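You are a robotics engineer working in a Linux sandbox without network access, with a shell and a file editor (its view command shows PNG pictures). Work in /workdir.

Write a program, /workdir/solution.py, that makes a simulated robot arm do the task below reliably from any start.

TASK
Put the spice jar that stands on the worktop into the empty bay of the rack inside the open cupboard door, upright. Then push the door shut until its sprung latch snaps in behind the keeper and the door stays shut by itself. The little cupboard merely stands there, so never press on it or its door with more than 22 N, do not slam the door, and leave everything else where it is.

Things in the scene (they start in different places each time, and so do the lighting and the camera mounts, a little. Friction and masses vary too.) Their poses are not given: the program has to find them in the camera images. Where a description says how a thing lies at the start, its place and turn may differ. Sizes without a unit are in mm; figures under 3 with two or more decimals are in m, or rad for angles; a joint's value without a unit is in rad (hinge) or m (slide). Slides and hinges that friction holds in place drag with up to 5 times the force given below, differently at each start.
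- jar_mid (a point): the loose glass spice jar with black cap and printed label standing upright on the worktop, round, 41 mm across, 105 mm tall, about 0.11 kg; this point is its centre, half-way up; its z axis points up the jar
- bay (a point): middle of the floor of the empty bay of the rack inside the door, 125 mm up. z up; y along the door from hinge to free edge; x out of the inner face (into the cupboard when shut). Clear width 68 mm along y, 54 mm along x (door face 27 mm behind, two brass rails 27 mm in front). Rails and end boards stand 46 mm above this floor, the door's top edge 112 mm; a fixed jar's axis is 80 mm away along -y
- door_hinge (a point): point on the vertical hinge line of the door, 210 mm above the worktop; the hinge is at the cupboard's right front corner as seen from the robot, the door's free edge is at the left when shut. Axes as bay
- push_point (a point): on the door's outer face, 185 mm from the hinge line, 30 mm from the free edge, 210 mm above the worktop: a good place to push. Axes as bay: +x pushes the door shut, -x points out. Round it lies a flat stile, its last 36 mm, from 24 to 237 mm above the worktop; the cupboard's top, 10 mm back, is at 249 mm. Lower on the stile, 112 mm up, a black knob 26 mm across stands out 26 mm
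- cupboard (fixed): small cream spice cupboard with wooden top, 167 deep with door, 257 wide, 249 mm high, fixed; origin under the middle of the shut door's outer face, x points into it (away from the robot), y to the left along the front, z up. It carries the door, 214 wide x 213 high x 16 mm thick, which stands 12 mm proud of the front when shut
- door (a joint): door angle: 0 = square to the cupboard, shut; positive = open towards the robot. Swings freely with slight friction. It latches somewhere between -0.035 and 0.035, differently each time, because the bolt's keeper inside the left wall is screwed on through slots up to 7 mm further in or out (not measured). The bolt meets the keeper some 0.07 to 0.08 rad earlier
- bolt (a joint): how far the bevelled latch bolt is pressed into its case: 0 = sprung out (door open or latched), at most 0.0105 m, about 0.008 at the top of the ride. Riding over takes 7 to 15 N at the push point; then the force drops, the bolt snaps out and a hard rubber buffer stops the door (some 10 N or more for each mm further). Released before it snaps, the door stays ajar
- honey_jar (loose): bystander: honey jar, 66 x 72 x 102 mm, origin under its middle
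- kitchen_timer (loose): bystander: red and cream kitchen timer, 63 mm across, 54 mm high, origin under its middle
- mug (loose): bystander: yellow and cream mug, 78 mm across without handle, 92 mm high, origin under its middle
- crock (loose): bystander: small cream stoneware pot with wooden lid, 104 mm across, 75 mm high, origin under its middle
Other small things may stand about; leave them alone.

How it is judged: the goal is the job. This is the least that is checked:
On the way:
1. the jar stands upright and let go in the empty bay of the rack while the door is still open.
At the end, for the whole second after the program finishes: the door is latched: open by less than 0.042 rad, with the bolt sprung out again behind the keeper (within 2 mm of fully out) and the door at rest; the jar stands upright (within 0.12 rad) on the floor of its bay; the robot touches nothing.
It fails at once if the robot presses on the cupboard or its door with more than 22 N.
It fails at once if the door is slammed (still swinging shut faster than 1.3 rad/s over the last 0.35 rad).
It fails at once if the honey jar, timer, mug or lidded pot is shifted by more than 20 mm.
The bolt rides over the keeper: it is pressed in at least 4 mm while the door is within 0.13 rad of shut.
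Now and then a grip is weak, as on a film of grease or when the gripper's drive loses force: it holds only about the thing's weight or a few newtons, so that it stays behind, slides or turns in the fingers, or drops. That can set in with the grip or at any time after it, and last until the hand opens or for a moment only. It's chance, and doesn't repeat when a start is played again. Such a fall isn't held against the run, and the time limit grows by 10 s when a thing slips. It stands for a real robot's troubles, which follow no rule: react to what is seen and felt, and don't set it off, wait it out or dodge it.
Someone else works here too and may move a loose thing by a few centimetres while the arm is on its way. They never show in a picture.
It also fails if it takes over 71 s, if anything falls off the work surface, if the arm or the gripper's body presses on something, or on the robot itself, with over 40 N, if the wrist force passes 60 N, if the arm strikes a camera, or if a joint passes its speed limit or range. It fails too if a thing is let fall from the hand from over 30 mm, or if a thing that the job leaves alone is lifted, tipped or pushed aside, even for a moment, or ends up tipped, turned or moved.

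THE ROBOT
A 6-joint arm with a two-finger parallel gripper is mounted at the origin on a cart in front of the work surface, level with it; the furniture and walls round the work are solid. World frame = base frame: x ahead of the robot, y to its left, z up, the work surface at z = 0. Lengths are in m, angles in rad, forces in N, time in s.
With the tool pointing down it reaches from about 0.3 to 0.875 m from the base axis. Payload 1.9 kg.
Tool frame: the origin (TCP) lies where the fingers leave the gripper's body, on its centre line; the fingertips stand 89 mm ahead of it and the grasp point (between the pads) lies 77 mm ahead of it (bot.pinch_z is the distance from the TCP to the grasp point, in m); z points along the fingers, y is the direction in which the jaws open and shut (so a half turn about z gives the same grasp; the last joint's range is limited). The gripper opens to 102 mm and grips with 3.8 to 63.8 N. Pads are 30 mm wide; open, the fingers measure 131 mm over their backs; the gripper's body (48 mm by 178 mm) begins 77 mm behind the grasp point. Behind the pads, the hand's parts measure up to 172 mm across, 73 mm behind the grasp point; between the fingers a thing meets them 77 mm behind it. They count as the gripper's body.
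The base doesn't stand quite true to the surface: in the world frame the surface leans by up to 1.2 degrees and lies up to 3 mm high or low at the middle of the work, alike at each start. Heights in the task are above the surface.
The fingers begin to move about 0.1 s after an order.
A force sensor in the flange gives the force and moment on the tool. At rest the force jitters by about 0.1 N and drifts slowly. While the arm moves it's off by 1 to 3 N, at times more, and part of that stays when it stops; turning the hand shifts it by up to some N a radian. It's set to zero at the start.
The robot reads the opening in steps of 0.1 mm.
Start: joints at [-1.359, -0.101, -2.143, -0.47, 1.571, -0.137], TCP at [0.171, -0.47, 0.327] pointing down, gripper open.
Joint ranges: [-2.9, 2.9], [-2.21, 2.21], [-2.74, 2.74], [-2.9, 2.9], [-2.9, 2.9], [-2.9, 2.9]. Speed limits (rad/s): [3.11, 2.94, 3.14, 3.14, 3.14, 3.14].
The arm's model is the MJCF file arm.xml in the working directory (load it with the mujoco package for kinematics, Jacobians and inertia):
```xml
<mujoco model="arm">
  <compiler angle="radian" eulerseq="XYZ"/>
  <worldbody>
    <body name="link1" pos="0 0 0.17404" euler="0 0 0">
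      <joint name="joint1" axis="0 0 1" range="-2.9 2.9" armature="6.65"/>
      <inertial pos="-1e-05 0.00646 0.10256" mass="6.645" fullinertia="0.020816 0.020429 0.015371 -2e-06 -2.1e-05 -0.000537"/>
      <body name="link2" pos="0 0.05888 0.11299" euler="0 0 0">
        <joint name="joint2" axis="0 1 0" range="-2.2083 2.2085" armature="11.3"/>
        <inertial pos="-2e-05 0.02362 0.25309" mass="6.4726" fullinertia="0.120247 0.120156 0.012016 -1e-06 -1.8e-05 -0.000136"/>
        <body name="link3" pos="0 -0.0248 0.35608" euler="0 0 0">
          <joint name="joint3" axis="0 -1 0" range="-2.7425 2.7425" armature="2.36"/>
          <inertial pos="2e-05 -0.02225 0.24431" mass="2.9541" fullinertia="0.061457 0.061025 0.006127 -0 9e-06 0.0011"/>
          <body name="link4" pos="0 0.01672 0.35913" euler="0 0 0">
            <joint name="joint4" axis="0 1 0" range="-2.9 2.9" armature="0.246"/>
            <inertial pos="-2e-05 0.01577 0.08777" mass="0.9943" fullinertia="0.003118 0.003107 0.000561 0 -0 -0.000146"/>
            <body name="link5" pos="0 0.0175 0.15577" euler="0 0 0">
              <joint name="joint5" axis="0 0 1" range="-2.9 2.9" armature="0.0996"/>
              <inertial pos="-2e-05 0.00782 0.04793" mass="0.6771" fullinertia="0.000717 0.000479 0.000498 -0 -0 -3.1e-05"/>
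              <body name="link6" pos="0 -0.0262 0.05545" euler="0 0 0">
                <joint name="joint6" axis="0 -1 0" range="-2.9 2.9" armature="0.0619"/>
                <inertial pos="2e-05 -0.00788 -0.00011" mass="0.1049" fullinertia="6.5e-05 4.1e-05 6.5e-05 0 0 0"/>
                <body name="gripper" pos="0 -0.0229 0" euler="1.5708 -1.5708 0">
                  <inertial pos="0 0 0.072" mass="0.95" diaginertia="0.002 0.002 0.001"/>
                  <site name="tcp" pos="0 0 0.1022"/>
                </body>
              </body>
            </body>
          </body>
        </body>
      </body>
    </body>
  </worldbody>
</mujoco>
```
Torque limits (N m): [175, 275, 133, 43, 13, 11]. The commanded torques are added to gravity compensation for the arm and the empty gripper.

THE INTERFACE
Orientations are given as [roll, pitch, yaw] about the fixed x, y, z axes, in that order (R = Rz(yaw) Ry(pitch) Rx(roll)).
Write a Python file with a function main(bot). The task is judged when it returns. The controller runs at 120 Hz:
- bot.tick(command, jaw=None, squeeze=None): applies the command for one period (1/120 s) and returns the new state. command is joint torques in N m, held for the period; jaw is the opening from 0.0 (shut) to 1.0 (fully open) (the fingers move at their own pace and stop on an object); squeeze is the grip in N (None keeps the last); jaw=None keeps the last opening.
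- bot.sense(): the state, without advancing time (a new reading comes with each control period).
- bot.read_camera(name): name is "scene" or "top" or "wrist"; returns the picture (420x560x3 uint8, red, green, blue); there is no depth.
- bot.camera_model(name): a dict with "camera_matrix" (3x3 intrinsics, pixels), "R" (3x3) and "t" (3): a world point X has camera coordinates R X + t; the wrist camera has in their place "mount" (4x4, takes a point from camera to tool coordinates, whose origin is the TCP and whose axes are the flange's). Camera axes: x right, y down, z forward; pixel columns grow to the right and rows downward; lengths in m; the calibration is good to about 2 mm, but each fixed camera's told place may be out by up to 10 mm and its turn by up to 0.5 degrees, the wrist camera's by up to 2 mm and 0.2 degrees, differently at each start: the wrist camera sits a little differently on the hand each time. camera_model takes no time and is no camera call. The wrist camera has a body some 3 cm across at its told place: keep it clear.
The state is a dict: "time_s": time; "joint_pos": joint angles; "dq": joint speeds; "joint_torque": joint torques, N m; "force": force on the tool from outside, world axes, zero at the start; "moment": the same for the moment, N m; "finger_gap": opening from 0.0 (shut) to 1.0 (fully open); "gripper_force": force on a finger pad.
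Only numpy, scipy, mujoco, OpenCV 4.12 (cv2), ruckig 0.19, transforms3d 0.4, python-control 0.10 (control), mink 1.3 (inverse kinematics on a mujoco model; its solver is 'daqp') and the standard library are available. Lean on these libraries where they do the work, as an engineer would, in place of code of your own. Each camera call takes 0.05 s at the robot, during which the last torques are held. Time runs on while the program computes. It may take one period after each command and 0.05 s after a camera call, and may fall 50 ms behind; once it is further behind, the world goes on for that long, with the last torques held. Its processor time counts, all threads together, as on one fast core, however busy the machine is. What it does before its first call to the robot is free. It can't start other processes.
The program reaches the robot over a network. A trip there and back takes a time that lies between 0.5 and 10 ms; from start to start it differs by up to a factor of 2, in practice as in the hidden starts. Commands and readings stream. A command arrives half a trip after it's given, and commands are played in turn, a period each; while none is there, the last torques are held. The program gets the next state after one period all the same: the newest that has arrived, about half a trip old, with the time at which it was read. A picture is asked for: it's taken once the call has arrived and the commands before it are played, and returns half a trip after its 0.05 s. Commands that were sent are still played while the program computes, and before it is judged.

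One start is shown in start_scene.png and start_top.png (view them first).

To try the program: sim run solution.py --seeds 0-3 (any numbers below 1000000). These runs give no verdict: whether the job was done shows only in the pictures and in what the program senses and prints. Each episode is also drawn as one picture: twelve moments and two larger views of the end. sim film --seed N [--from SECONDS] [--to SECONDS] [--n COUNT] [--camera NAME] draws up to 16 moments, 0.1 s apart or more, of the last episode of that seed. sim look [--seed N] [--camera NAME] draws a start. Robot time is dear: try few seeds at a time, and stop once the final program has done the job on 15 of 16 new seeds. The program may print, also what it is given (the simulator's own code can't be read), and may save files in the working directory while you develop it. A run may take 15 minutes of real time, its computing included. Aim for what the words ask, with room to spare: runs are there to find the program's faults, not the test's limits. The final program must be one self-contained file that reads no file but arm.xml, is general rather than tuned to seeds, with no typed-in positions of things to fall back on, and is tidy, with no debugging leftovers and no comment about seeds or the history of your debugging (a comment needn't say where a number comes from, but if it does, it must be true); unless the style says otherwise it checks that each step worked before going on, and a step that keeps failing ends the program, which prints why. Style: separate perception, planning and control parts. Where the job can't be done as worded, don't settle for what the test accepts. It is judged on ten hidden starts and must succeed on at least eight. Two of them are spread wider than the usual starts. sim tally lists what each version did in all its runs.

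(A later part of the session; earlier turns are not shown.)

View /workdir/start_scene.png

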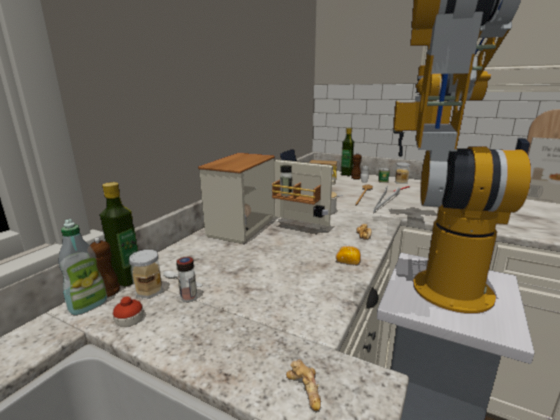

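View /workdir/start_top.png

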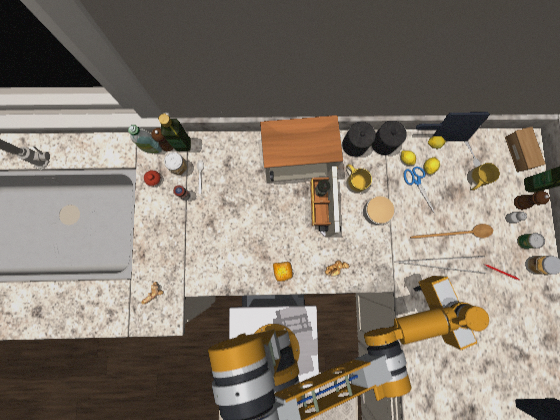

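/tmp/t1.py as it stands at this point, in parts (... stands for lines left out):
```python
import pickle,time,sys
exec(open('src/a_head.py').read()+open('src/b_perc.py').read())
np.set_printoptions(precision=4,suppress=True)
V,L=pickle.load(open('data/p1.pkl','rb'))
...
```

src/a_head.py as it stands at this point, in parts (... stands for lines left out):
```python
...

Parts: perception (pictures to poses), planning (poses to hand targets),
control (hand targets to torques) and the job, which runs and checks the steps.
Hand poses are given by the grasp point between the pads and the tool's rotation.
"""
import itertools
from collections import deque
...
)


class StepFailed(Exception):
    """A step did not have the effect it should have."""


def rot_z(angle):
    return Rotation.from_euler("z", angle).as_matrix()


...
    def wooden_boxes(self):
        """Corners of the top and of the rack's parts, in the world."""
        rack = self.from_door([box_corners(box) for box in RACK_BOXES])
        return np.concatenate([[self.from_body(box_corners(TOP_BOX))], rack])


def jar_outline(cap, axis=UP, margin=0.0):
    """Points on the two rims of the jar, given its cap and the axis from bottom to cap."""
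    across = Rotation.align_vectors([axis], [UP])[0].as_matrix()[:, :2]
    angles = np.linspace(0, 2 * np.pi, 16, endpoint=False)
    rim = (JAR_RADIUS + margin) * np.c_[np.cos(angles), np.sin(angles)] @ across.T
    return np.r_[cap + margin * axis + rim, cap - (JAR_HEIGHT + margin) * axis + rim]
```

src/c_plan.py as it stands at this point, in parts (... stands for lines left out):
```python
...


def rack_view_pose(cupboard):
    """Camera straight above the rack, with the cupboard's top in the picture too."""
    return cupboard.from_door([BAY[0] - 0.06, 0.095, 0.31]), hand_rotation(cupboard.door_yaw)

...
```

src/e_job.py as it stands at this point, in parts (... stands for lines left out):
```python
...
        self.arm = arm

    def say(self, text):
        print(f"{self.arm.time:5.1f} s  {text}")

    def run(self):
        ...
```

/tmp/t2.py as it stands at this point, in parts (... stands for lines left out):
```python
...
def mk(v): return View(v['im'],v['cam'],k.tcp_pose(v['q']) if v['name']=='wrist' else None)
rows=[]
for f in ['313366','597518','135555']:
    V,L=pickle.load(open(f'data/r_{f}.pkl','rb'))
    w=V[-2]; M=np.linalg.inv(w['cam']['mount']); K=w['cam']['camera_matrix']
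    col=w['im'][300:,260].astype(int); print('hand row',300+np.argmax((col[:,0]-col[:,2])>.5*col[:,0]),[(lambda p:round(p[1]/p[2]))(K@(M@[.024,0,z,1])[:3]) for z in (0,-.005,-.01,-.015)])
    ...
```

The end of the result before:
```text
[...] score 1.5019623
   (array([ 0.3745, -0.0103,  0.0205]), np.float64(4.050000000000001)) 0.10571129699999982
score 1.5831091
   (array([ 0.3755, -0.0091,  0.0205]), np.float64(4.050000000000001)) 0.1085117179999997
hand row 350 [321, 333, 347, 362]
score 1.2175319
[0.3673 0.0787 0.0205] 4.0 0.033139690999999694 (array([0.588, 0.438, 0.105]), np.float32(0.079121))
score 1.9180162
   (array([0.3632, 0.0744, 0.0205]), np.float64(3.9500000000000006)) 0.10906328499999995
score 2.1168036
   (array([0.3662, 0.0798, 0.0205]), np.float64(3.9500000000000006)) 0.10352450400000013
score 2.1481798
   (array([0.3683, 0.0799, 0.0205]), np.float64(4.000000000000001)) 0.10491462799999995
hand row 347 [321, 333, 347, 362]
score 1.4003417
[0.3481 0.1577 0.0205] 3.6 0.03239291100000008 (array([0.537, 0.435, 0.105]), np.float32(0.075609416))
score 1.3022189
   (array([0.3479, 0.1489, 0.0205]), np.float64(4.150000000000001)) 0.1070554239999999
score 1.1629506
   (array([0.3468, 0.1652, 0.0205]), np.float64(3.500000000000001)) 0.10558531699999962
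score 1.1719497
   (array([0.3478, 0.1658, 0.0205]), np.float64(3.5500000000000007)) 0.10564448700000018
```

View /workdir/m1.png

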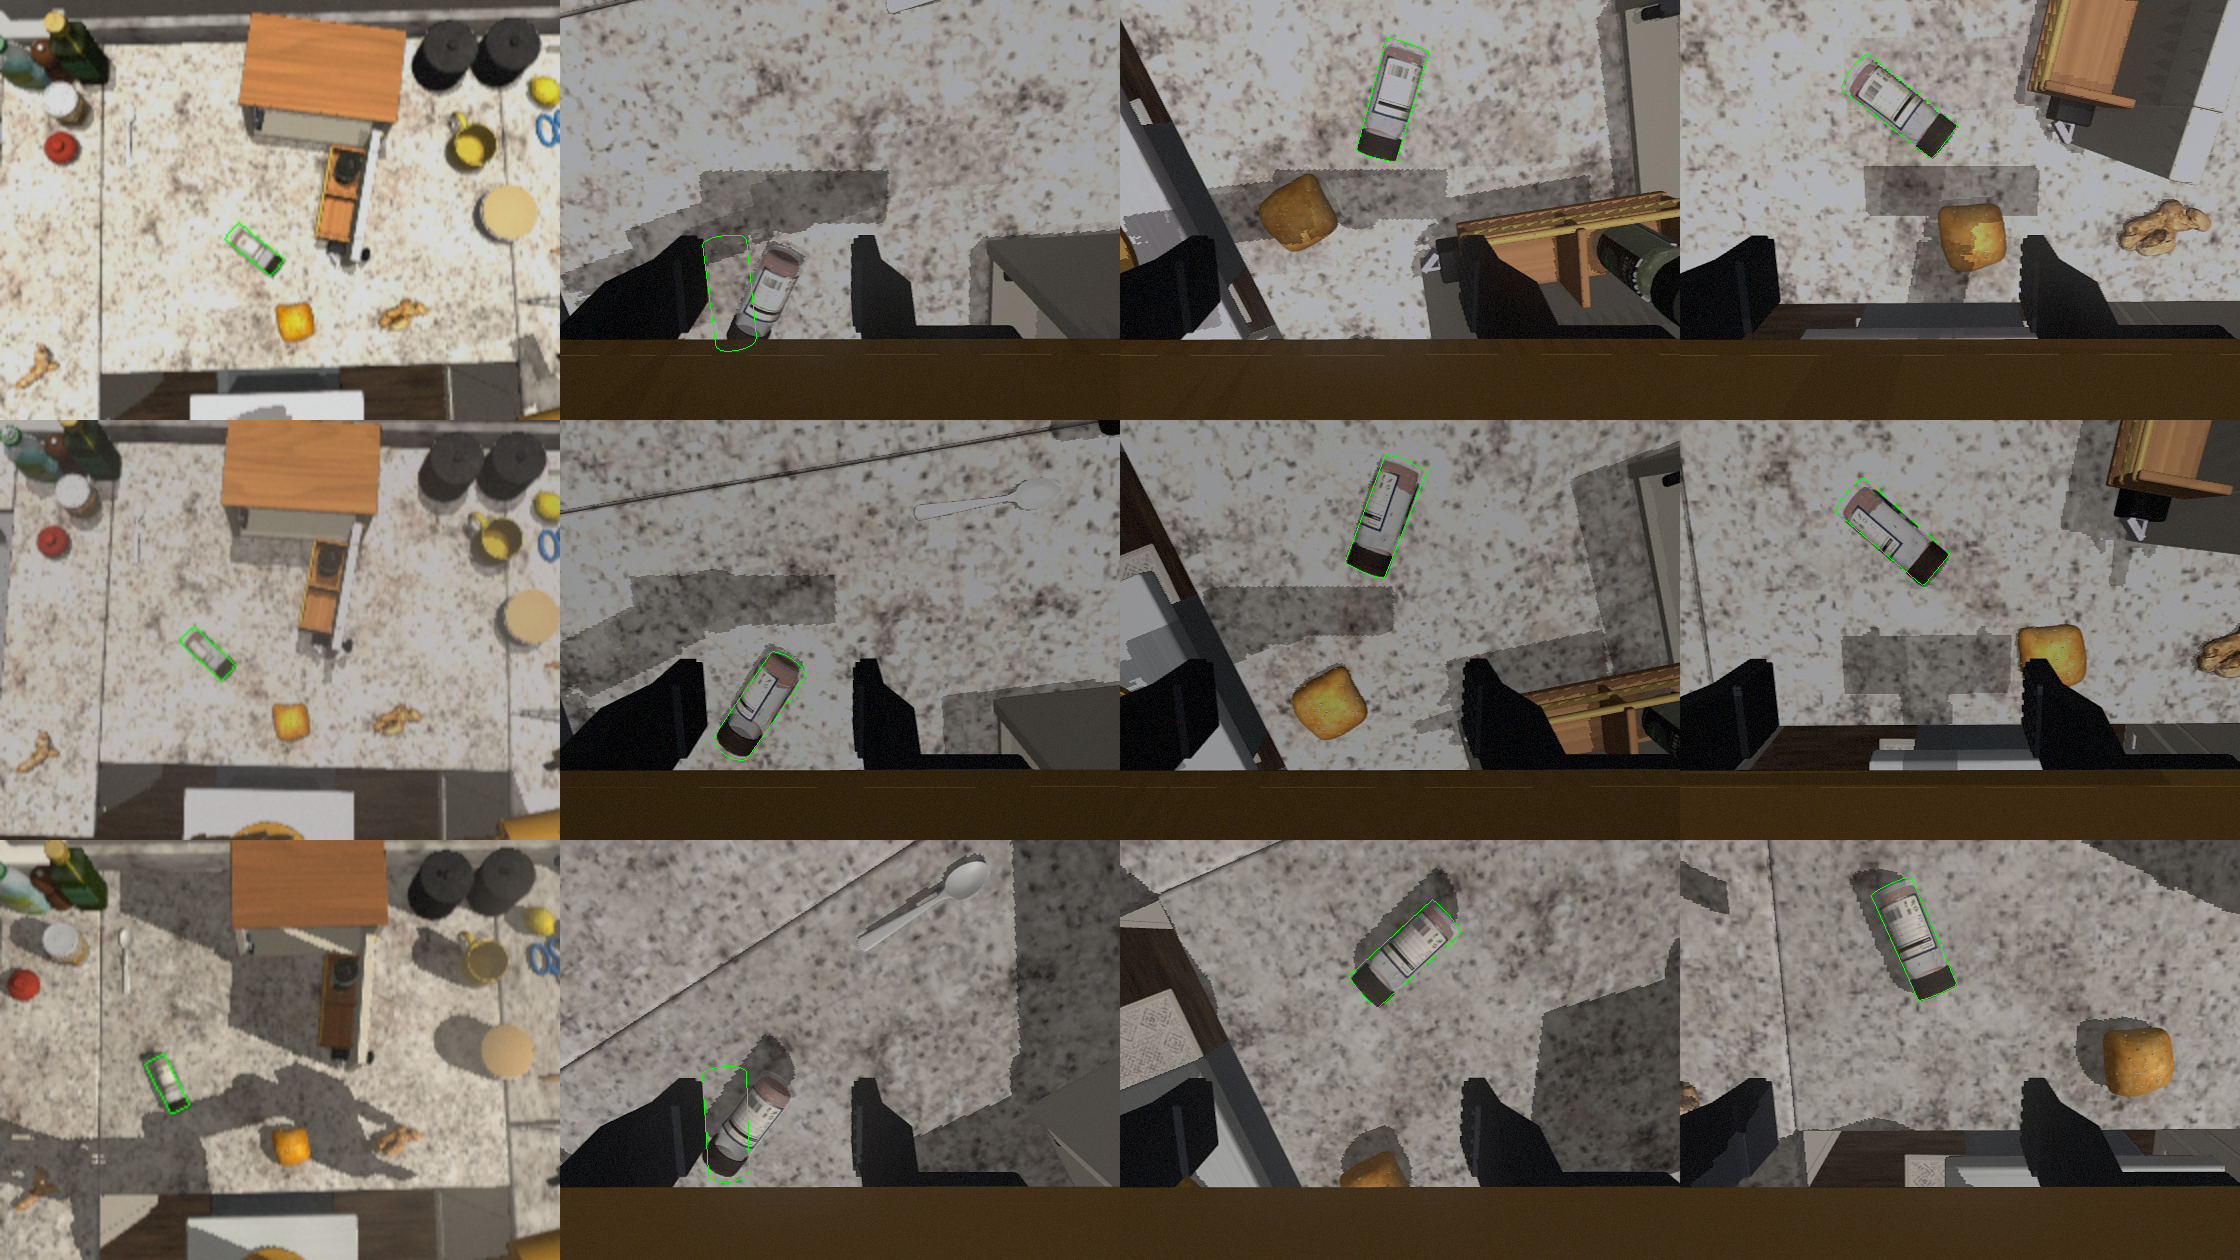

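```bash
cd /workdir; python - <<'E'
s=open('src/b_perc.py').read()
def rep(a,b):
    global s
    assert s.count(a)==1,a
    s=s.replace(a,b)
rep("HAND_ROW = 345                      # the gripper's body fills the wrist picture below this row",
"HAND_ROW = 336                      # the gripper's body fills the wrist picture below this row\nFINGER_ROW = 230                    # the fingers reach up to this row")
rep('''    wood = ((top.warmth > WOOD_WARMTH) & (top.redness > 0.15) & (top.warmth < 1.5))
    wood = wood.astype(np.float32)
    mask = (top.plan(wood,''','''    mask = (top.plan(top.wood(),''')
rep('''
    (x0, x1), (y0, y1), _ = RACK_BOXES[0]
    floor = box_corners((np.linspace(x0, x1, 8), np.linspace(y0, y1, 20), [BAY[2] + 0.02]))
    guesses = [Cupboard(x, y, yaw, door) for door in np.arange(0.4, 2.4, 0.02)]
    cover = [top.sample(wood, top.project(c.from_door(floor))).mean() for c in guesses]
    if max(cover) < 0.3:
        raise StepFailed("the rack of the open door is not in the overhead picture")
    return guesses[int(np.argmax(cover))]
''','''    return find_door(top, Cupboard(x, y, float(yaw), 0.0), np.arange(0.4, 2.4, 0.02))


def find_door(view, cupboard, angles):
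    """The cupboard with its door at the angle that puts the rack on the most wood."""
    (x0, x1), (y0, y1), _ = RACK_BOXES[0]
    rack = box_corners((np.linspace(x0, x1, 8), np.linspace(y0, y1, 20), [BAY[2] + 0.02]))
    wood = view.wood()
    pixels = np.array([view.project(cupboard.with_door(a).from_door(rack)) for a in angles])
    cover = np.mean(view.sample(wood, pixels) * view.sees(pixels), axis=1)
    if cover.max() < 0.25:
        raise StepFailed("the rack of the open door is not in the picture")
    return cupboard.with_door(angles[cover.argmax()])
''')
rep('''    def project(self, points):''','''    def wood(self):
        wooden = (self.warmth > WOOD_WARMTH) & (self.warmth < 1.5) & (self.redness > 0.15)
        return wooden.astype(np.float32)

    def project(self, points):''')
rep('''    def plan(self, channel, grid, height):''','''    def plan(self, channel, grid, height, rows=None):''')
rep("seen = channel[:self.rows]","seen = channel[:rows or self.rows]")
rep("light, known = view.plan(view.brightness, grid, JAR_RADIUS + 0.005)","light, known = view.plan(view.brightness, grid, JAR_RADIUS + 0.005, FINGER_ROW)")
rep("heading + np.arange(-0.8, 0.81, 0.05)","heading + np.arange(-0.4, 0.41, 0.04)")
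rep('''    keep = 1 - cv2.dilate(before.silhouette(ignored), disc(2))
''','''    keep = (after.silhouette(ignored) == 0) & (after.warmth < 0.6)
''')
rep('''def locate_cupboard(view, guess):
''','''def locate_cupboard(view, guess):
    """Exact pose of cupboard and door from a wrist picture taken above the rack."""
''')
rep('''def best_lying_pose(''','''def locate_rack(view, cupboard):
    """The cupboard with its door's present angle, and the cap of a jar in the bay or None."""
    cupboard = find_door(view, cupboard, cupboard.door + np.arange(-0.5, 0.5, 0.02))
    cap = locate_cap(view, cupboard.from_door(BAY + JAR_HEIGHT * UP), 0.03)
    occluders = [] if cap is None else [jar_outline(cap, margin=0.004)]
    return fit_cupboard(view, cupboard, ("door",), (20, 8, 3), occluders), cap


def best_lying_pose(''')
rep("if score > 0.15 else None","if score > MIN_CAP_SCORE else None")
rep("HAND_ROW = 336","MIN_CAP_SCORE = 0.14\nHAND_ROW = 336")
open('src/b_perc.py','w').write(s)

s=open('src/a_head.py').read()
rep('''Hand poses are given by the grasp point between the pads and the tool's rotation.
''','')
rep('''

class StepFailed(Exception):''','''
# Room that the cupboard and its door take up, for keeping clear of them.
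BODY_BOX = ((0.010, 0.167), (-0.1285, 0.1285), (0.0, 0.249))
DOOR_BOXES = (
    ((0.002, 0.018), (0.0, 0.215), (0.024, 0.237)),         # leaf
    ((-0.025, 0.002), (0.183, 0.211), (0.098, 0.126)),      # knob
    ((0.018, 0.077), (0.022, 0.182), (0.119, 0.171)),       # rack
    ((0.018, 0.066), (0.040, 0.084), (0.125, 0.232)),       # fixed jar
    ((0.018, 0.045), (0.170, 0.228), (0.045, 0.100)),       # latch
)


class StepFailed(Exception):''')
rep('''        return np.concatenate([[self.from_body(box_corners(TOP_BOX))], rack])
''','''        return np.concatenate([[self.from_body(box_corners(TOP_BOX))], rack])

    def door_boxes(self):
        return list(self.from_door([box_corners(box) for box in DOOR_BOXES]))

    def to_door(self, points):
        return (points - self.from_body(HINGE)) @ rot_z(self.door_yaw)

    def to_body(self, points):
        return (points - [self.x, self.y, self.z]) @ rot_z(self.yaw)


@dataclass(frozen=True)
class Hand:
    """Pose of the hand: its grasp point, the yaw of its x axis (the camera's side), and the
    tilt that swings the fingers from straight down towards that side."""
    point: np.ndarray
    yaw: float
    tilt: float = 0.0

    @property
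    def rotation(self):
        return Rotation.from_euler("ZYX", [self.yaw, -self.tilt, np.pi]).as_matrix()

    def shifted(self, shift):
        return replace(self, point=self.point + shift)

    def at_height(self, z):
        return replace(self, point=np.r_[self.point[:2], z])

    def backed_off(self, distance):
        return self.shifted(-distance * self.rotation[:, 2])

    def towards(self, other, share):
        return Hand(self.point + share * (other.point - self.point),
                    self.yaw + share * (other.yaw - self.yaw),
                    self.tilt + share * (other.tilt - self.tilt))

    def way_to(self, other):
        """Length of a move, with turning counted as the way of a point 0.17 m out."""
        return max(np.linalg.norm(other.point - self.point),
                   0.17 * np.hypot(other.yaw - self.yaw, other.tilt - self.tilt))
''')
rep('''    return Rotation.from_euler("z", angle).as_matrix()''','''    c, s = np.cos(angle), np.sin(angle)
    return np.array([[c, -s, 0.0], [s, c, 0.0], [0.0, 0.0, 1.0]])''')
open('src/a_head.py','w').write(s)

s=open('src/d_ctl.py').read()
rep('''    def __init__(self):
        self.model = mujoco''','''    def __init__(self, pinch_z):
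        self.pinch_z = pinch_z
        self.model = mujoco''')
rep('''    def solve(self, tcp, rotation, q):
        """Joint angles near q for a TCP pose; None if there are none within the ranges."""
        self.configuration.update(q)
''','''    def hand(self, q):
        pose = self.tcp_pose(q)
        yaw = np.arctan2(pose[1, 0], pose[0, 0])
        return Hand(pose[:3, 3] + self.pinch_z * pose[:3, 2], yaw, np.arcsin(pose[2, 0]))

    def wrist_points(self, q):
        """Points on the centre line of the forearm's lower half and the wrist links."""
        self.configuration.update(q)
        elbow, joint4, joint5, joint6 = self.configuration.data.xpos[3:7]
        return np.r_[np.linspace((elbow + joint4) / 2, joint4, 4), np.linspace(joint5, joint6, 2),
                     np.linspace(joint4, joint5, 4)]

    def solve(self, hand, q=None):
        """Joint angles for a hand pose, near q or else elbow up; None if out of range."""
        if q is None:
            bearing = np.arctan2(hand.point[1], hand.point[0])
            q = np.array([bearing, 0.0, -2.0, -0.4, np.pi / 2, bearing - hand.yaw])
        rotation = hand.rotation
        tcp = hand.point - self.pinch_z * rotation[:, 2]
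        self.configuration.update(q)
''')
rep("self.point, self.rotation = self.measured_pose()","self.hand = self.measured_hand()    # the pose last ordered")
rep("self.jaw, self.squeeze = 1.0, 30.0","self.jaw = 1.0\n        self.stopped = False")
rep("squeeze=self.squeeze","squeeze=SQUEEZE")
rep("MAX_GAP = 0.102","MAX_GAP = 0.102\nSQUEEZE = 30.0")
i=s.index("    def measured_pose(self):"); j=s.index("    def servo(")
s=s[:i]+'''    @property
    def jolt(self):
        """Change of the force over the last moments, which the sensor's slow shifts spare."""
        return np.linalg.norm(self.force + self.force_zero - self.forces[0])

    @property
    def pad_force(self):
        return self.state["gripper_force"]

    def measured_hand(self):
        return self.model.hand(self.state["joint_pos"])

'''+s[j:]
i=s.index("    def follow("); j=s.index("    def set_gap(")
s=s[:i]+'''    def follow(self, path, length, speed, acceleration=0.7, stop=None):
        """Move the hand along path(share). True if stop() ended the move."""
        for share in self.progress(length, speed, acceleration, stop):
            hand = path(share)
            self.servo(self.model.solve(hand, self.setpoints[-1]))
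            self.hand = hand
        return self.stopped

    def move(self, goal, speed=0.25, stop=None):
        """Straight move of the grasp point. True if stop() ended the move."""
        start = self.hand
        return self.follow(lambda share: start.towards(goal, share), start.way_to(goal), speed,
                           stop=stop)

    def feel(self, goal, speed, limit, stop=lambda: False):
        """Straight move until the force against it passes the limit. True if it ended early."""
        way = goal.point - self.hand.point
        way = way / max(np.linalg.norm(way), 1e-9)
        self.zero_force()
        return self.move(goal, speed, lambda: -self.force @ way > limit or stop())

    def swing(self, goal):
        """Move in joint space, for long ways high above the worktop."""
        start, end = self.setpoints[-1], self.model.solve(goal)
        if end is None:
            raise StepFailed("the hand's target is out of the arm's reach")
        for share in self.progress(np.abs(end - start).max(), 1.4, 3.0):
            self.servo(start + share * (end - start))
        self.hand = goal

'''+s[j:]
rep("        self.hold(0.25)\n        self.force_zero","        self.hold(0.2)\n        self.force_zero")
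open('src/d_ctl.py','w').write(s)
E
cat > src/c_plan.py <<'E'
# -------------------------------------------------------------------- planning

GRIP_DEPTH = 0.033                  # grasp point below the top of the standing jar's cap
FALLEN_GRIP_DEPTH = 0.045
PICK_GAP = 0.080
RELEASE_GAP = 0.058
CLEAR_HEIGHT = 0.285                # grasp point height at which the empty hand clears the cupboard
CARRY_HEIGHT = BAY[2] + RAIL_HEIGHT + 0.020 + JAR_HEIGHT - GRIP_DEPTH
TURNING_HEIGHT = 0.095              # grasp point height at which the jar can be turned upright
CLUTTER_HEIGHT = 0.115
WRIST_RADIUS = 0.055
PUSH_RADIUS = 0.195                 # middle of the door's outer stile
PUSH_HEIGHT = 0.207
PUSH_TILT = 0.3                     # the fingertips lead, so nothing else nears the cupboard
FINGER_CORNER = np.array([0.015, 0.0, 0.012])       # leading edge of the shut fingers, tool axes


def hand_outline():
    """Points on the opened hand, in tool axes from the grasp point."""
    inner, back = PICK_GAP / 2, PICK_GAP / 2 + 0.0145
    tips = box_corners(((-0.015, 0.015), (-back, -inner, inner, back), (0.012, -0.015)))
    shanks = box_corners(((-0.015, 0.015), (-back - 0.012, back + 0.012), (-0.045,)))
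    body = box_corners(((-0.024, 0.024), np.linspace(-0.089, 0.089, 7), (-0.073, -0.11, -0.15)))
    camera = box_corners(((0.054, 0.084), (0.01, 0.04), (-0.145, -0.175)))
    return np.r_[tips, shanks, body, camera]


HAND_OUTLINE = hand_outline()


def box_distance(points, box):
    low, high = np.transpose(box)
    outside = np.maximum(low - points, points - high)
    return np.linalg.norm(np.maximum(outside, 0), axis=-1) + np.minimum(outside.max(axis=-1), 0)


@dataclass(frozen=True)
class Surroundings:
    """What the arm has to keep clear of."""
    cupboard: Cupboard
    clutter: np.ndarray             # distance to the nearest other thing, over WORKSPACE
    model: "Model"

    def from_cupboard(self, points):
        on_door = self.cupboard.to_door(points)
        return min(box_distance(self.cupboard.to_body(points), BODY_BOX).min(),
                   *(box_distance(on_door, box).min() for box in DOOR_BOXES))

    def from_clutter(self, points):
        beside = WORKSPACE.lookup(self.clutter, points)
        return np.maximum(beside, points[:, 2] - CLUTTER_HEIGHT).min()

    def room(self, hands):
        """Least clearance of hand and wrist along a row of poses; negative if one is blocked."""
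        room, q = np.inf, None
        for hand in hands:
            q = self.model.solve(hand, q)
            if q is None or abs(q[4] - np.pi / 2) > 1.3:
                return -1.0
            points = hand.point + HAND_OUTLINE @ hand.rotation.T
            wrist = self.model.wrist_points(q)
            above_worktop = points[HAND_OUTLINE[:, 2] < -0.05, 2].min()
            from_column = np.hypot(wrist[:, 0], wrist[:, 1]).min() - 0.09
            from_back_row = 0.10 - self.cupboard.to_body(wrist)[:, 0].max()
            wrist_room = min(self.from_cupboard(wrist), self.from_clutter(wrist),
                             wrist[:, 2].min(), from_column, from_back_row) - WRIST_RADIUS
            room = min(room, self.from_cupboard(points), self.from_clutter(points),
                       above_worktop, wrist_room)
            if room < 0:
                break
        return room


def plan_pick(cap, around):
    """Grasp from above, at the yaw nearest to the rack's that leaves the descending hand room."""
    def merit(hand):
        points = hand.point + HAND_OUTLINE @ hand.rotation.T
        swept = np.concatenate([points + rise * UP for rise in (0, 0.04, 0.08)])
        return (2 * min(around.from_cupboard(swept), 0.04) + min(around.from_clutter(points), 0.05)
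                - 0.004 * abs(hand.yaw - around.cupboard.door_yaw))
    yaws = around.cupboard.door_yaw + np.arange(-2.4, 0.9, 0.1)
    hand = max((Hand(cap - GRIP_DEPTH * UP, yaw) for yaw in yaws), key=merit)
    if around.from_cupboard(hand.point + HAND_OUTLINE @ hand.rotation.T) < 0.004:
        raise StepFailed("the jar stands too close to the cupboard to be gripped")
    return hand


def plan_stand_up(cap, heading, free_spot, around):
    """Hand poses to grip a lying jar and to stand it on the worktop, a quarter turn apart.

    The jar is stood up on the way from where it lies to a spot known to be free.
    """
    surface = around.cupboard.z
    grip = cap - FALLEN_GRIP_DEPTH * rot_z(heading)[:, 0] + (surface + 0.005) * UP
    stand = np.r_[free_spot[:2], surface + JAR_HEIGHT - FALLEN_GRIP_DEPTH]
    grasps = []
    for lean, side in itertools.product((0.8, 0.6, 1.0, 0.4, 0.25), (1, -1)):
        yaw = (heading + (np.pi if side > 0 else 0) + np.pi) % (2 * np.pi) - np.pi
        grasp = Hand(grip, yaw, side * lean)
        way_in = [grasp.backed_off(0.05).at_height(z) for z in (CLEAR_HEIGHT, 0.2, 0.12)]
        room = around.room(way_in + [grasp.backed_off(0.05), grasp])
        grasps.append((min(room, 0.025), side, grasp))
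    for room, side, grasp in sorted(grasps, key=lambda option: -option[0]):
        if room < 0.006:
            break
        lifted = grasp.at_height(TURNING_HEIGHT)
        for turn, share in itertools.product((0, 0.7, -0.7, 1.4, -1.4, 2.1, -2.1), (0.3, 0.65, 1)):
            spot = np.r_[(grip + share * (stand - grip))[:2], stand[2]]
            setting = Hand(spot, grasp.yaw + turn, grasp.tilt - side * np.pi / 2)
            above = setting.at_height(TURNING_HEIGHT)
            way = [lifted.towards(above, s) for s in np.linspace(0, 1, 5)]
            if (around.from_cupboard(spot[None] + 0.1 * UP) > 0.09
                    and around.room([setting, setting.backed_off(0.07)]) > 0.015
                    and around.room([grasp] + way) > min(room, 0.015) - 0.002):
                return grasp, setting
    raise StepFailed("the fallen jar lies where the hand cannot take it")


def rack_view(cupboard):
    """Camera straight above the rack, with the cupboard's top in the picture too."""
    return Hand(cupboard.from_door([BAY[0] - 0.06, 0.095, 0.31]), cupboard.door_yaw)


def carry_path(start, cupboard):
    """Level curve that comes to above the bay square to the door: (path, length)."""
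    end = cupboard.from_door([BAY[0] + 0.004, BAY[1], CARRY_HEIGHT])
    lead = np.clip(cupboard.to_door(start.point)[0] - BAY[0], 0.004, 0.10)
    corner = cupboard.from_door([BAY[0] + lead, BAY[1], CARRY_HEIGHT])
    turn = cupboard.door_yaw - start.yaw

    def path(s):
        point = (1 - s) ** 2 * start.point + 2 * s * (1 - s) * corner + s ** 2 * end
        return Hand(point, start.yaw + turn * (1 - (1 - s) ** 2))

    legs = np.linalg.norm([corner - start.point, end - corner], axis=1)
    return path, max(1.6 * legs.max(), legs.sum(), 0.26 * abs(turn))


def push_pose(cupboard, angle, hand_angle=None):
    """Fingertips on the stile of the door at this angle; the hand may be held at another."""
    tip = cupboard.with_door(angle).from_door([DOOR_OUTER_X, PUSH_RADIUS, PUSH_HEIGHT])
    hand = Hand(tip, cupboard.yaw + (angle if hand_angle is None else hand_angle), PUSH_TILT)
    return hand.shifted(-hand.rotation @ FINGER_CORNER)


E
cat > src/e_job.py <<'E'
# ------------------------------------------------------------------------- job

BEFORE_KEEPER = 0.17                # door angle safely short of where the bolt meets the keeper
PAST_LATCH = -0.08                  # door angle safely beyond where it can latch
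PUSH_LIMIT = 18.5


class LatchFeeler:
    """Follows the force on the door: it rises on the bevel, drops, and rises at the buffer."""

    def __init__(self, arm, inward):
        self.arm, self.inward = arm, inward
        self.peak, self.peak_depth = 0.0, 0.0
        self.dropped = self.at_buffer = False

    def __call__(self):
        """True when the push has to end."""
        push = -self.arm.force @ self.inward
        depth = self.arm.hand.point @ self.inward
        if not self.dropped:
            if push > self.peak:
                self.peak, self.peak_depth = push, depth
            self.dropped = self.peak > 4.0 and push < min(0.55 * self.peak, self.peak - 3.0)
        else:
            self.at_buffer = push > 8.0 and depth > self.peak_depth + 0.002
        return self.at_buffer or np.linalg.norm(self.arm.force) > PUSH_LIMIT


class Job:
    """Runs the steps, checks each one, and repeats those that fail."""

    def __init__(self, arm):
        self.arm = arm
        self.parked = arm.hand
        self.first_picture = None
        self.cupboard = None
        self.clutter = None
        self.free_spot = None       # where the jar stood at first
        self.last_cap = None        # where the standing jar's cap is expected, if anywhere
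        self.picked_at = None       # hand pose from which the upright jar was lifted
        self.cap_in_hand = None     # the cap's place from the grasp point then, tool axes
        self.rack_visited = False

    def say(self, text):
        print(f"{self.arm.time:5.1f} s  {text}")

    def run(self):
        self.retry(self.survey, 3)
        self.retry(self.stow_jar, 6)
        self.swing_door()
        self.retry(self.latch_door, 3)
        self.say("done: the jar is in the rack and the door is latched")

    def retry(self, step, tries):
        for left in reversed(range(tries)):
            try:
                return step()
            except StepFailed as failure:
                if not left:
                    raise
                self.say(f"{failure}; trying again")

    @property
    def surroundings(self):
        return Surroundings(self.cupboard, self.clutter, self.arm.model)

    # Finding things

    def survey(self):
        """Find jar and cupboard from overhead, then measure the cupboard from close by."""
        self.arm.swing(self.parked)
        top = self.first_picture = self.arm.picture("top", settle=0.05)
        rough = find_cupboard(top)
        cap, score = find_cap(top, WORKSPACE, JAR_HEIGHT)
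        if score < MIN_CAP_SCORE:
            raise StepFailed("the spice jar is not in the overhead picture")
        self.free_spot = self.last_cap = cap
        self.clutter = clutter_distance(
            top, [jar_outline(cap), *rough.wooden_boxes(), *rough.door_boxes()])
        self.arm.swing(rack_view(rough))
        c = self.cupboard = locate_cupboard(self.arm.picture("wrist"), rough)
        self.say(f"cupboard at ({c.x:.3f}, {c.y:.3f}), turned {c.yaw:.2f}, door open {c.door:.2f}")

    def look_for_cap(self, near):
        """The cap of a jar standing near this point, seen from high above; or None."""
        self.arm.swing(plan_pick(near, self.surroundings).at_height(CLEAR_HEIGHT))
        return locate_cap(self.arm.picture("wrist"), near, 0.09)

    def find_standing_jar(self):
        """The jar's cap. A jar that is not where it should be is sought, and stood up."""
        cap = None if self.last_cap is None else self.look_for_cap(self.last_cap)
        if cap is None:
            self.arm.swing(self.parked)
            top = self.arm.picture("top")
            self.last_cap, score = find_cap(top, WORKSPACE, JAR_HEIGHT)
            if score < MIN_CAP_SCORE:
                self.last_cap = None
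                self.stand_jar_up(top)
            cap = self.look_for_cap(self.last_cap)
        if cap is None:
            self.last_cap = None
            raise StepFailed("the jar does not stand where it should")
        self.last_cap = np.r_[cap[:2], self.cupboard.z + JAR_HEIGHT]
        return self.last_cap

    def see_cap(self, near, reach):
        cap = locate_cap(self.arm.picture("wrist"), near, reach)
        if cap is None:
            raise StepFailed("the jar is no longer under the hand")
        return cap

    def jar_in_bay(self):
        """Look into the rack. True if the jar stands upright on the floor of its bay."""
        self.arm.move(rack_view(self.cupboard))
        self.cupboard, cap = locate_rack(self.arm.picture("wrist"), self.cupboard)
        if cap is None:
            return False
        offset = self.cupboard.to_door(cap) - BAY - JAR_HEIGHT * UP
        self.say(f"cap is {np.round(1000 * offset, 1)} mm from its place in the bay")
        return bool(np.all(np.abs(offset) < [0.010, 0.017, 0.012]))

    # Watching the grip

    def jar_lost(self):
        return abs(self.arm.gap - 2 * JAR_RADIUS) > 0.006

    def grip_weak(self):
        return self.jar_lost() or self.arm.pad_force < 0.7 * SQUEEZE

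    def see_held_jar(self):
        """A wrist picture, the held jar's cap in the world, and its place in the hand."""
        view = self.arm.picture("wrist")
        if self.jar_lost():
            raise StepFailed("the jar is not in the hand")
        hand = self.arm.measured_hand()
        cap = locate_cap(view, hand.point + GRIP_DEPTH * UP, 0.015, (0.0, 0.012, 0.024, 0.036))
        if cap is None:
            raise StepFailed("the held jar's cap is out of place")
        return view, cap, (cap - hand.point) @ hand.rotation

    def check_grip(self, max_slide):
        """Fail if the jar has turned in the fingers or slid too far down; else (view, cap)."""
        view, cap, in_hand = self.see_held_jar()
        sideways, _, slide = in_hand - self.cap_in_hand
        if abs(sideways) > 0.003 or slide > max_slide:
            raise StepFailed(f"the jar has slid {1000 * slide:.0f} mm down in the fingers "
                             f"and {1000 * sideways:.0f} mm sideways")
        return view, cap

    # Moving the jar

    def stow_jar(self):
        """One try at getting the jar from wherever it is into the bay."""
        try:
            self.reach_for(self.find_standing_jar())
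            self.retry(self.grip, 3)
            self.carry()
            self.lower_into_bay()
        except StepFailed as failure:
            self.say(failure)
            if self.picked_at is not None and not self.jar_lost():
                self.put_back()
        self.withdraw()
        visited, self.rack_visited = self.rack_visited, False
        if not (visited and self.jar_in_bay()):
            raise StepFailed("the jar is not yet standing in its bay")

    def reach_for(self, cap):
        """Bring the open fingers down round the standing jar, following it if it is moved."""
        arm = self.arm
        arm.set_gap(PICK_GAP, wait=False)
        for _ in range(3):
            grasp = plan_pick(cap, self.surroundings)
            arm.move(grasp.at_height(CLEAR_HEIGHT))
            arm.move(grasp.at_height(cap[2] + 0.03))
            expected, cap = cap, self.see_cap(cap, 0.07)
            self.last_cap = cap
            if np.linalg.norm((cap - expected)[:2]) < 0.012:
                break
            self.say("the jar has been moved")
            arm.move(arm.hand.at_height(CLEAR_HEIGHT))
        else:
            raise StepFailed("the jar keeps moving")
        arm.move(replace(grasp, point=cap + 0.03 * UP))
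        if arm.feel(replace(grasp, point=cap - GRIP_DEPTH * UP), 0.07, 6.0):
            raise StepFailed("the fingers met something on the way down")

    def grip(self):
        """Centre on the jar, close the fingers and check that it comes along when lifted."""
        arm = self.arm
        cap = self.see_cap(arm.hand.point + GRIP_DEPTH * UP, 0.02)
        arm.move(replace(arm.hand, point=cap - GRIP_DEPTH * UP), 0.05)
        arm.set_gap(0.0)
        self.picked_at = arm.hand
        try:
            self.cap_in_hand = self.see_held_jar()[2]
            if not self.grip_weak():
                arm.move(arm.hand.shifted(0.012 * UP))
                self.check_grip(0.003)
            if self.grip_weak():
                raise StepFailed("the grip is weak")
        except StepFailed:
            if not self.jar_lost():
                self.put_back()
            arm.set_gap(PICK_GAP)
            raise

    def carry(self):
        """Lift the jar and bring it to above the bay, stopping to look if the grip gives."""
        arm = self.arm
        arm.move(arm.hand.at_height(self.cupboard.z + CARRY_HEIGHT), stop=self.grip_weak)
        self.check_grip(0.006)
        if self.grip_weak() or arm.stopped:
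            raise StepFailed("the grip has become weak")
        self.rack_visited = True
        self.last_cap = None
        if arm.follow(*carry_path(arm.hand, self.cupboard), 0.25, stop=self.grip_weak):
            self.check_grip(0.012)
            arm.follow(*carry_path(arm.hand, self.cupboard), 0.25, stop=self.jar_lost)

    def lower_into_bay(self):
        """Line the jar up with the bay as both are seen now, and lower it until it stands."""
        arm = self.arm
        view, cap = self.check_grip(0.03)
        self.cupboard = fit_cupboard(view, self.cupboard, ("door",), (12, 6, 3),
                                     [jar_outline(cap, margin=0.004)])
        seated = self.cupboard.from_door(BAY + JAR_HEIGHT * UP)
        goal = arm.hand.shifted(seated - cap)
        arm.move(goal.at_height(arm.hand.point[2]))
        if not arm.feel(goal.shifted(0.007 * UP), 0.03, 4.0, self.jar_lost):
            arm.feel(goal.shifted(-0.005 * UP), 0.01, 3.0, self.jar_lost)
        for _ in range(2):
            height = self.see_held_jar()[1][2] - seated[2]
            if height < 0.007:
                self.picked_at = None
                return
            arm.feel(arm.hand.shifted(-height * UP), 0.01, 4.0, self.jar_lost)
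        raise StepFailed("the jar is caught above the floor of the bay")

    def put_back(self):
        """Stand the held jar down where it was picked up."""
        arm, spot = self.arm, self.picked_at
        if np.linalg.norm((arm.hand.point - spot.point)[:2]) > 0.002:
            high = spot.at_height(self.cupboard.z + CARRY_HEIGHT)
            arm.move(arm.hand.at_height(high.point[2]), 0.1)
            path, length = carry_path(high, self.cupboard)
            shares = np.linspace(0, 1, 50)
            here = min(shares, key=lambda s: np.linalg.norm(path(s).point - arm.hand.point))
            arm.move(path(here))
            arm.follow(lambda s: path(here * (1 - s)), here * length, 0.25, stop=self.jar_lost)
        slid_clear = spot.point[2] + GRIP_DEPTH + 0.02
        if not self.jar_lost() and arm.hand.point[2] > slid_clear:
            arm.move(spot.at_height(slid_clear), stop=self.jar_lost)
        if not self.jar_lost():
            arm.feel(spot.shifted(-0.001 * UP), 0.03, 4.0, self.jar_lost)
            self.last_cap = spot.point + GRIP_DEPTH * UP
        self.picked_at = None

    def withdraw(self):
        """Let go, and take the hand straight up to where it is clear of everything."""
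        arm = self.arm
        self.picked_at = None
        if arm.gap < RELEASE_GAP - 0.002:
            arm.set_gap(RELEASE_GAP)
        if arm.hand.point[2] < CLEAR_HEIGHT:
            if abs(arm.hand.tilt) > 0.05:
                arm.move(arm.hand.backed_off(0.07))
            arm.move(arm.hand.at_height(CLEAR_HEIGHT))
        arm.set_gap(PICK_GAP, wait=False)

    def stand_jar_up(self, top):
        """Take the lying jar with a leaning hand and set it down a quarter turn on."""
        arm, cupboard = self.arm, self.cupboard
        between = (self.free_spot + cupboard.from_door(BAY)) / 2
        cap, heading = find_fallen_jar(self.first_picture, top, cupboard.door_boxes(), between)
        self.say(f"the jar lies at ({cap[0]:.3f}, {cap[1]:.3f})")
        middle = cap - JAR_HEIGHT / 2 * rot_z(heading)[:, 0]
        camera_side = rot_z(cupboard.door_yaw)[:, 0]
        arm.swing(Hand(middle - 0.04 * camera_side, cupboard.door_yaw).at_height(CLEAR_HEIGHT))
        cap, heading = locate_fallen_jar(arm.picture("wrist"), cap, heading)
        grasp, setting = plan_stand_up(cap, heading, self.free_spot, self.surroundings)

        arm.swing(grasp.backed_off(0.05).at_height(CLEAR_HEIGHT))
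        arm.move(grasp.backed_off(0.05))
        if arm.feel(grasp, 0.04, 6.0) and arm.hand.way_to(grasp) > 0.008:
            raise StepFailed("the fingers met something on the way to the fallen jar")
        for _ in range(3):
            arm.set_gap(0.0)
            arm.hold(0.15)
            if not self.grip_weak():
                break
            arm.set_gap(PICK_GAP)
        else:
            raise StepFailed("the fingers get no firm grip on the fallen jar")
        if (arm.move(arm.hand.at_height(TURNING_HEIGHT), stop=self.jar_lost)
                or arm.move(setting.at_height(TURNING_HEIGHT), stop=self.jar_lost)):
            raise StepFailed("the jar slipped while being stood up")
        arm.feel(setting.shifted(-0.015 * UP), 0.025, 3.5, self.jar_lost)
        self.last_cap = np.r_[setting.point[:2], cupboard.z + JAR_HEIGHT]
        self.withdraw()

    # Shutting the door

    def swing_door(self):
        """Push the door round with the shut fingers, to just short of the keeper."""
        arm, cupboard = self.arm, self.cupboard
        behind = push_pose(cupboard, cupboard.door + 0.09)
        arm.set_gap(0.0, wait=False)
        arm.move(behind.at_height(CLEAR_HEIGHT))
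        if arm.feel(behind, 0.08, 7.0):
            arm.move(behind.at_height(CLEAR_HEIGHT))
            raise StepFailed("the fingers met something behind the door")
        for _ in range(2):
            start = arm.hand.yaw - cupboard.yaw
            sweep = start - BEFORE_KEEPER
            if not arm.follow(lambda share: push_pose(cupboard, start - share * sweep),
                              sweep * PUSH_RADIUS, 0.08, 0.12, lambda: arm.jolt > 10.0):
                return
            arm.move(push_pose(cupboard, arm.hand.yaw - cupboard.yaw + 0.05))
        raise StepFailed("something blocks the door")

    def latch_door(self):
        """Creep on until the bolt has snapped in, then feel that the door stays shut."""
        arm, cupboard = self.arm, self.cupboard
        inward = rot_z(cupboard.yaw)[:, 0]
        sweep = BEFORE_KEEPER - PAST_LATCH
        arm.move(push_pose(cupboard, BEFORE_KEEPER), 0.05)
        arm.zero_force()
        feeler = LatchFeeler(arm, inward)
        arm.follow(lambda share: push_pose(cupboard, BEFORE_KEEPER - share * sweep, BEFORE_KEEPER),
                   sweep * PUSH_RADIUS, 0.008, stop=feeler)
        shut = arm.hand
        angle = -(cupboard.to_body(shut.point + shut.rotation @ FINGER_CORNER)[0]) / PUSH_RADIUS
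        arm.move(shut.shifted(-0.016 * inward), 0.04)
        try:
            if not feeler.at_buffer:
                raise StepFailed(f"no snap of the latch was felt (pushed with {feeler.peak:.0f} N)")
            touched = arm.feel(shut.shifted(0.002 * inward), 0.008, 3.5)
            sprung = (shut.point - arm.hand.point) @ inward
            self.say(f"bolt rode over at {feeler.peak:.1f} N, buffer near {angle:.3f} rad, "
                     f"door stands {1000 * sprung:.1f} mm out from there")
            if not touched or sprung > 0.005:
                raise StepFailed("the door did not stay shut")
        finally:
            arm.move(shut.shifted(-0.04 * inward), 0.1)
            arm.hold(0.2)


def main(bot):
    job = Job(Arm(bot, Model(bot.pinch_z)))
    try:
        job.run()
    except StepFailed as failure:
        job.say(f"giving up: {failure}")
        job.arm.hold(0.2)
E
sh build.sh
cat > /tmp/t3.py <<'E'
import sys,time,pickle; sys.path.insert(0,'.')
from solution import *
np.set_printoptions(precision=3,suppress=True)
k=Model(.0772)
def mk(v): return View(v['im'],v['cam'],k.tcp_pose(v['q']) if v['name']=='wrist' else None)
rng=np.random.default_rng(0)
for f in ['313366','597518','135555','328310']:
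    V,L=pickle.load(open(f'data/r_{f}.pkl','rb'))
    a=mk(V[0]); c=find_cupboard(a); cap0,_=find_cap(a,WORKSPACE,.105)
    cl=clutter_distance(a,[jar_outline(cap0),*c.wooden_boxes(),*c.door_boxes()])
    S=Surroundings(c,cl,k); print(plan_pick(cap0,S),c.door_yaw)
    bay=c.from_door(BAY); n=0
    for i in range(30):
        s=rng.uniform(0,.75); p=cap0+s*(bay-cap0); d=bay-cap0; h=np.arctan2(d[1],d[0])+(rng.normal()*.3 if i%2 else rng.uniform(-3.2,3.2))
        cap=np.r_[p[:2],JAR_RADIUS]+.11*rot_z(h)[:,0]; t=time.process_time()
        try: g,st=plan_stand_up(cap,h,cap0,S); r=f'tilt {g.tilt:.2f} turn {st.yaw-g.yaw:.1f}'; n+=1
        except StepFailed: r='FAIL '+str(c.to_door(cap-.045*rot_z(h)[:,0]))+' clutter %.3f'%S.from_clutter((cap-.045*rot_z(h)[:,0])[None])
        if 'FAIL' in r or time.process_time()-t>1: print('  ',round(s,2),cap,round(h%6.28,2),r,round(time.process_time()-t,2))
    print(n)
cv2.imwrite('m0.png',cv2.resize(np.clip(cl*2500,0,255).astype(np.uint8)[::-1,::-1],None,fx=2,fy=2))
E
python /tmp/t3.py
```

```text
Hand(point=array([0.477, 0.249, 0.072]), yaw=np.float64(1.3348515033721955), tilt=0.0) 1.3348515033721933
   0.48 [0.35  0.079 0.021] 3.14 FAIL [0.214 0.231 0.021] clutter 0.125 0.01
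   0.03 [0.469 0.128 0.021] 4.64 FAIL [0.324 0.179 0.021] clutter 0.218 0.02
   0.45 [ 0.481 -0.021  0.021] 4.9 FAIL [0.178 0.142 0.021] clutter 0.176 0.03
   0.61 [ 0.446 -0.078  0.021] 4.62 FAIL [0.118 0.151 0.021] clutter 0.150 0.02
   0.55 [ 0.424 -0.05   0.021] 4.39 FAIL [0.14  0.17  0.021] clutter 0.135 0.02
   0.65 [ 0.473 -0.09   0.021] 4.88 FAIL [0.11  0.134 0.021] clutter 0.163 0.02
   0.22 [0.493 0.062 0.021] 4.92 FAIL [0.261 0.152 0.021] clutter 0.211 0.03
   0.5 [ 0.46  -0.04   0.021] 4.72 FAIL [0.157 0.151 0.021] clutter 0.159 0.02
   0.46 [0.379 0.012 0.021] 3.87 FAIL [0.182 0.206 0.021] clutter 0.119 0.01
   0.75 [ 0.411 -0.119  0.021] 4.33 FAIL [0.07  0.163 0.021] clutter 0.128 0.02
   0.51 [ 0.543 -0.005  0.021] 5.57 FAIL [0.187 0.108 0.021] clutter 0.211 0.03
   0.52 [ 0.441 -0.043  0.021] 4.55 FAIL [0.151 0.161 0.021] clutter 0.147 0.02
   0.39 [ 0.464 -0.001  0.021] 4.72 FAIL [0.196 0.156 0.021] clutter 0.171 0.02
   0.7 [ 0.49  -0.103  0.021] 5.06 FAIL [0.097 0.121 0.021] clutter 0.173 0.02
   0.43 [0.358 0.061 0.021] 3.47 FAIL [0.212 0.225 0.021] clutter 0.127 0.01
   0.45 [ 0.476 -0.018  0.021] 4.85 FAIL [0.18  0.146 0.021] clutter 0.174 0.03
   0.59 [ 0.408 -0.059  0.021] 4.25 FAIL [0.126 0.177 0.021] clutter 0.126 0.02
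   0.66 [0.43  0.123 0.021] 1.79 FAIL [0.224 0.187 0.021] clutter 0.160 0.01
   0.25 [0.47  0.049 0.021] 4.73 FAIL [0.246 0.162 0.021] clutter 0.193 0.02
   0.17 [0.439 0.082 0.021] 4.41 FAIL [0.272 0.187 0.021] clutter 0.198 0.02
10
Hand(point=array([0.459, 0.318, 0.072]), yaw=np.float64(1.407416938841346), tilt=0.0) 1.4074169388413438
   0.3 [0.359 0.231 0.021] 2.81 FAIL [0.331 0.261 0.021] clutter 0.245 0.01
   0.07 [0.447 0.181 0.021] 4.59 FAIL [0.349 0.213 0.021] clutter 0.218 0.01
   0.27 [0.396 0.295 0.021] 2.22 FAIL [0.377 0.247 0.021] clutter 0.212 0.03
   0.47 [0.492 0.021 0.021] 4.95 FAIL [0.194 0.158 0.021] clutter 0.188 0.03
   0.37 [0.487 0.059 0.021] 4.92 FAIL [0.232 0.168 0.021] clutter 0.207 0.02
   0.71 [ 0.503 -0.074  0.021] 5.02 FAIL [0.101 0.135 0.021] clutter 0.182 0.03
   0.57 [ 0.469 -0.021  0.021] 4.73 FAIL [0.152 0.165 0.021] clutter 0.167 0.02
   0.4 [0.447 0.049 0.021] 4.55 FAIL [0.218 0.189 0.021] clutter 0.183 0.02
   0.53 [ 0.491 -0.004  0.021] 4.93 FAIL [0.169 0.154 0.021] clutter 0.183 0.03
   0.7 [ 0.525 -0.057  0.021] 5.25 FAIL [0.116 0.124 0.021] clutter 0.193 0.03
   0.74 [ 0.449 -0.087  0.021] 4.52 FAIL [0.084 0.164 0.021] clutter 0.149 0.02
   0.67 [ 0.453 -0.06   0.021] 4.57 FAIL [0.111 0.167 0.021] clutter 0.151 0.02
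   0.36 [0.355 0.185 0.021] 3.03 FAIL [0.294 0.258 0.021] clutter 0.210 0.01
   0.6 [ 0.503 -0.029  0.021] 5.04 FAIL [0.145 0.143 0.021] clutter 0.186 0.03
   0.33 [0.426 0.081 0.021] 4.36 FAIL [0.245 0.207 0.021] clutter 0.192 0.02
   0.03 [0.569 0.3   0.021] 6.23 FAIL [0.436 0.154 0.021] clutter 0.114 0.13
   0.46 [0.482 0.023 0.021] 4.86 FAIL [0.196 0.165 0.021] clutter 0.184 0.02
   0.57 [ 0.477 -0.021  0.021] 4.8 FAIL [0.153 0.16  0.021] clutter 0.172 0.02
   0.7 [0.426 0.138 0.021] 1.97 FAIL [0.22  0.201 0.021] clutter 0.176 0.01
   0.63 [ 0.495 -0.043  0.021] 4.96 FAIL [0.131 0.145 0.021] clutter 0.179 0.03
10
Hand(point=array([0.522, 0.324, 0.072]), yaw=np.float64(0.8800000000000026), tilt=0.0) 1.4800000000000009
   0.26 [0.458 0.11  0.021] 4.19 FAIL [0.327 0.174 0.021] clutter 0.241 0.01
   0.72 [ 0.515 -0.117  0.021] 4.88 FAIL [0.109 0.127 0.021] clutter 0.201 0.03
   0.19 [0.406 0.252 0.021] 2.98 FAIL [0.42  0.212 0.021] clutter 0.198 0.02
   0.67 [ 0.465 -0.087  0.021] 4.4 FAIL [0.135 0.158 0.021] clutter 0.173 0.02
   0.09 [0.41  0.266 0.021] 3.28 FAIL [0.447 0.211 0.021] clutter 0.184 0.01
   0.44 [0.479 0.016 0.021] 4.46 FAIL [0.239 0.156 0.021] clutter 0.202 0.02
   0.61 [ 0.534 -0.06   0.021] 5.02 FAIL [0.166 0.119 0.021] clutter 0.217 0.04
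   0.61 [ 0.573 -0.04   0.021] 5.44 FAIL [0.178 0.097 0.021] clutter 0.243 0.03
   0.72 [ 0.533 -0.11   0.021] 5.05 FAIL [0.115 0.116 0.021] clutter 0.212 0.03
   0.64 [ 0.502 -0.078  0.021] 4.73 FAIL [0.148 0.137 0.021] clutter 0.198 0.03
   0.01 [0.487 0.216 0.021] 4.39 FAIL [0.438 0.163 0.021] clutter 0.150 0.02
   0.06 [0.606 0.228 0.021] 5.61 FAIL [0.442 0.093 0.021] clutter 0.102 0.23
   0.21 [0.479 0.126 0.021] 4.38 FAIL [0.347 0.162 0.021] clutter 0.219 0.01
   0.71 [0.428 0.085 0.021] 2.24 FAIL [0.226 0.189 0.021] clutter 0.166 0.01
   0.65 [ 0.5   -0.084  0.021] 4.72 FAIL [0.142 0.137 0.021] clutter 0.195 0.03
   0.29 [0.456 0.098 0.021] 4.18 FAIL [0.315 0.174 0.021] clutter 0.234 0.01
   0.58 [0.395 0.028 0.021] 3.41 FAIL [0.214 0.205 0.021] clutter 0.147 0.01
   0.66 [ 0.497 -0.089  0.021] 4.7 FAIL [0.136 0.139 0.021] clutter 0.192 0.02
   0.24 [0.419 0.272 0.021] 2.6 FAIL [0.424 0.205 0.021] clutter 0.191 0.02
   0.66 [ 0.52  -0.087  0.021] 4.91 FAIL [0.139 0.126 0.021] clutter 0.206 0.04
   0.69 [ 0.442 -0.09   0.021] 4.19 FAIL [0.126 0.171 0.021] clutter 0.159 0.02
9
Hand(point=array([0.462, 0.411, 0.072]), yaw=np.float64(1.2186555093526867), tilt=0.0) 1.5186555093526848
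   0.65 [0.359 0.172 0.021] 3.12 FAIL [0.174 0.218 0.021] clutter 0.193 0.01
   0.11 [0.46  0.262 0.021] 4.68 FAIL [0.312 0.168 0.021] clutter 0.183 0.02
   0.54 [0.373 0.267 0.021] 2.61 FAIL [0.247 0.214 0.021] clutter 0.256 0.01
   0.3 [0.454 0.191 0.021] 4.61 FAIL [0.242 0.167 0.021] clutter 0.230 0.02
   0.42 [0.522 0.159 0.021] 5.24 FAIL [0.206 0.124 0.021] clutter 0.220 0.03
   0.15 [0.478 0.248 0.021] 4.84 FAIL [0.299 0.156 0.021] clutter 0.186 0.14
   0.74 [0.508 0.033 0.021] 5.06 FAIL [0.083 0.124 0.021] clutter 0.206 0.02
   0.0 [0.57  0.431 0.021] 0.2 FAIL [0.432 0.109 0.021] clutter 0.064 0.03
   0.73 [0.432 0.034 0.021] 4.35 FAIL [0.082 0.17  0.021] clutter 0.161 0.02
   0.24 [0.363 0.364 0.021] 2.74 FAIL [0.35  0.226 0.021] clutter 0.200 0.02
   0.5 [0.449 0.114 0.021] 4.54 FAIL [0.165 0.165 0.021] clutter 0.217 0.02
   0.43 [0.536 0.164 0.021] 5.39 FAIL [0.207 0.116 0.021] clutter 0.213 0.03
   0.72 [0.499 0.036 0.021] 4.98 FAIL [0.087 0.13  0.021] clutter 0.202 0.02
   0.37 [0.576 0.273 0.021] 0.02 FAIL [0.282 0.096 0.021] clutter 0.150 0.02
   0.66 [0.453 0.058 0.021] 4.56 FAIL [0.108 0.159 0.021] clutter 0.185 0.02
   0.68 [0.466 0.046 0.021] 4.68 FAIL [0.097 0.15  0.021] clutter 0.185 0.02
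   0.69 [0.392 0.232 0.021] 2.35 FAIL [0.205 0.2   0.021] clutter 0.228 0.01
   0.06 [0.437 0.283 0.021] 4.48 FAIL [0.332 0.182 0.021] clutter 0.180 0.01
   0.65 [0.554 0.098 0.021] 5.6 FAIL [0.136 0.1   0.021] clutter 0.248 0.02
   0.37 [0.448 0.163 0.021] 4.54 FAIL [0.214 0.168 0.021] clutter 0.249 0.01
   0.51 [0.368 0.176 0.021] 3.57 FAIL [0.198 0.214 0.021] clutter 0.215 0.01
   0.53 [0.504 0.108 0.021] 5.04 FAIL [0.158 0.132 0.021] clutter 0.238 0.03
   0.38 [0.571 0.303 0.021] 0.31 FAIL [0.298 0.1   0.021] clutter 0.144 0.02
   0.07 [0.443 0.277 0.021] 4.53 FAIL [0.327 0.179 0.021] clutter 0.181 0.01
   0.37 [0.429 0.171 0.021] 4.36 FAIL [0.218 0.18  0.021] clutter 0.251 0.01
5
```

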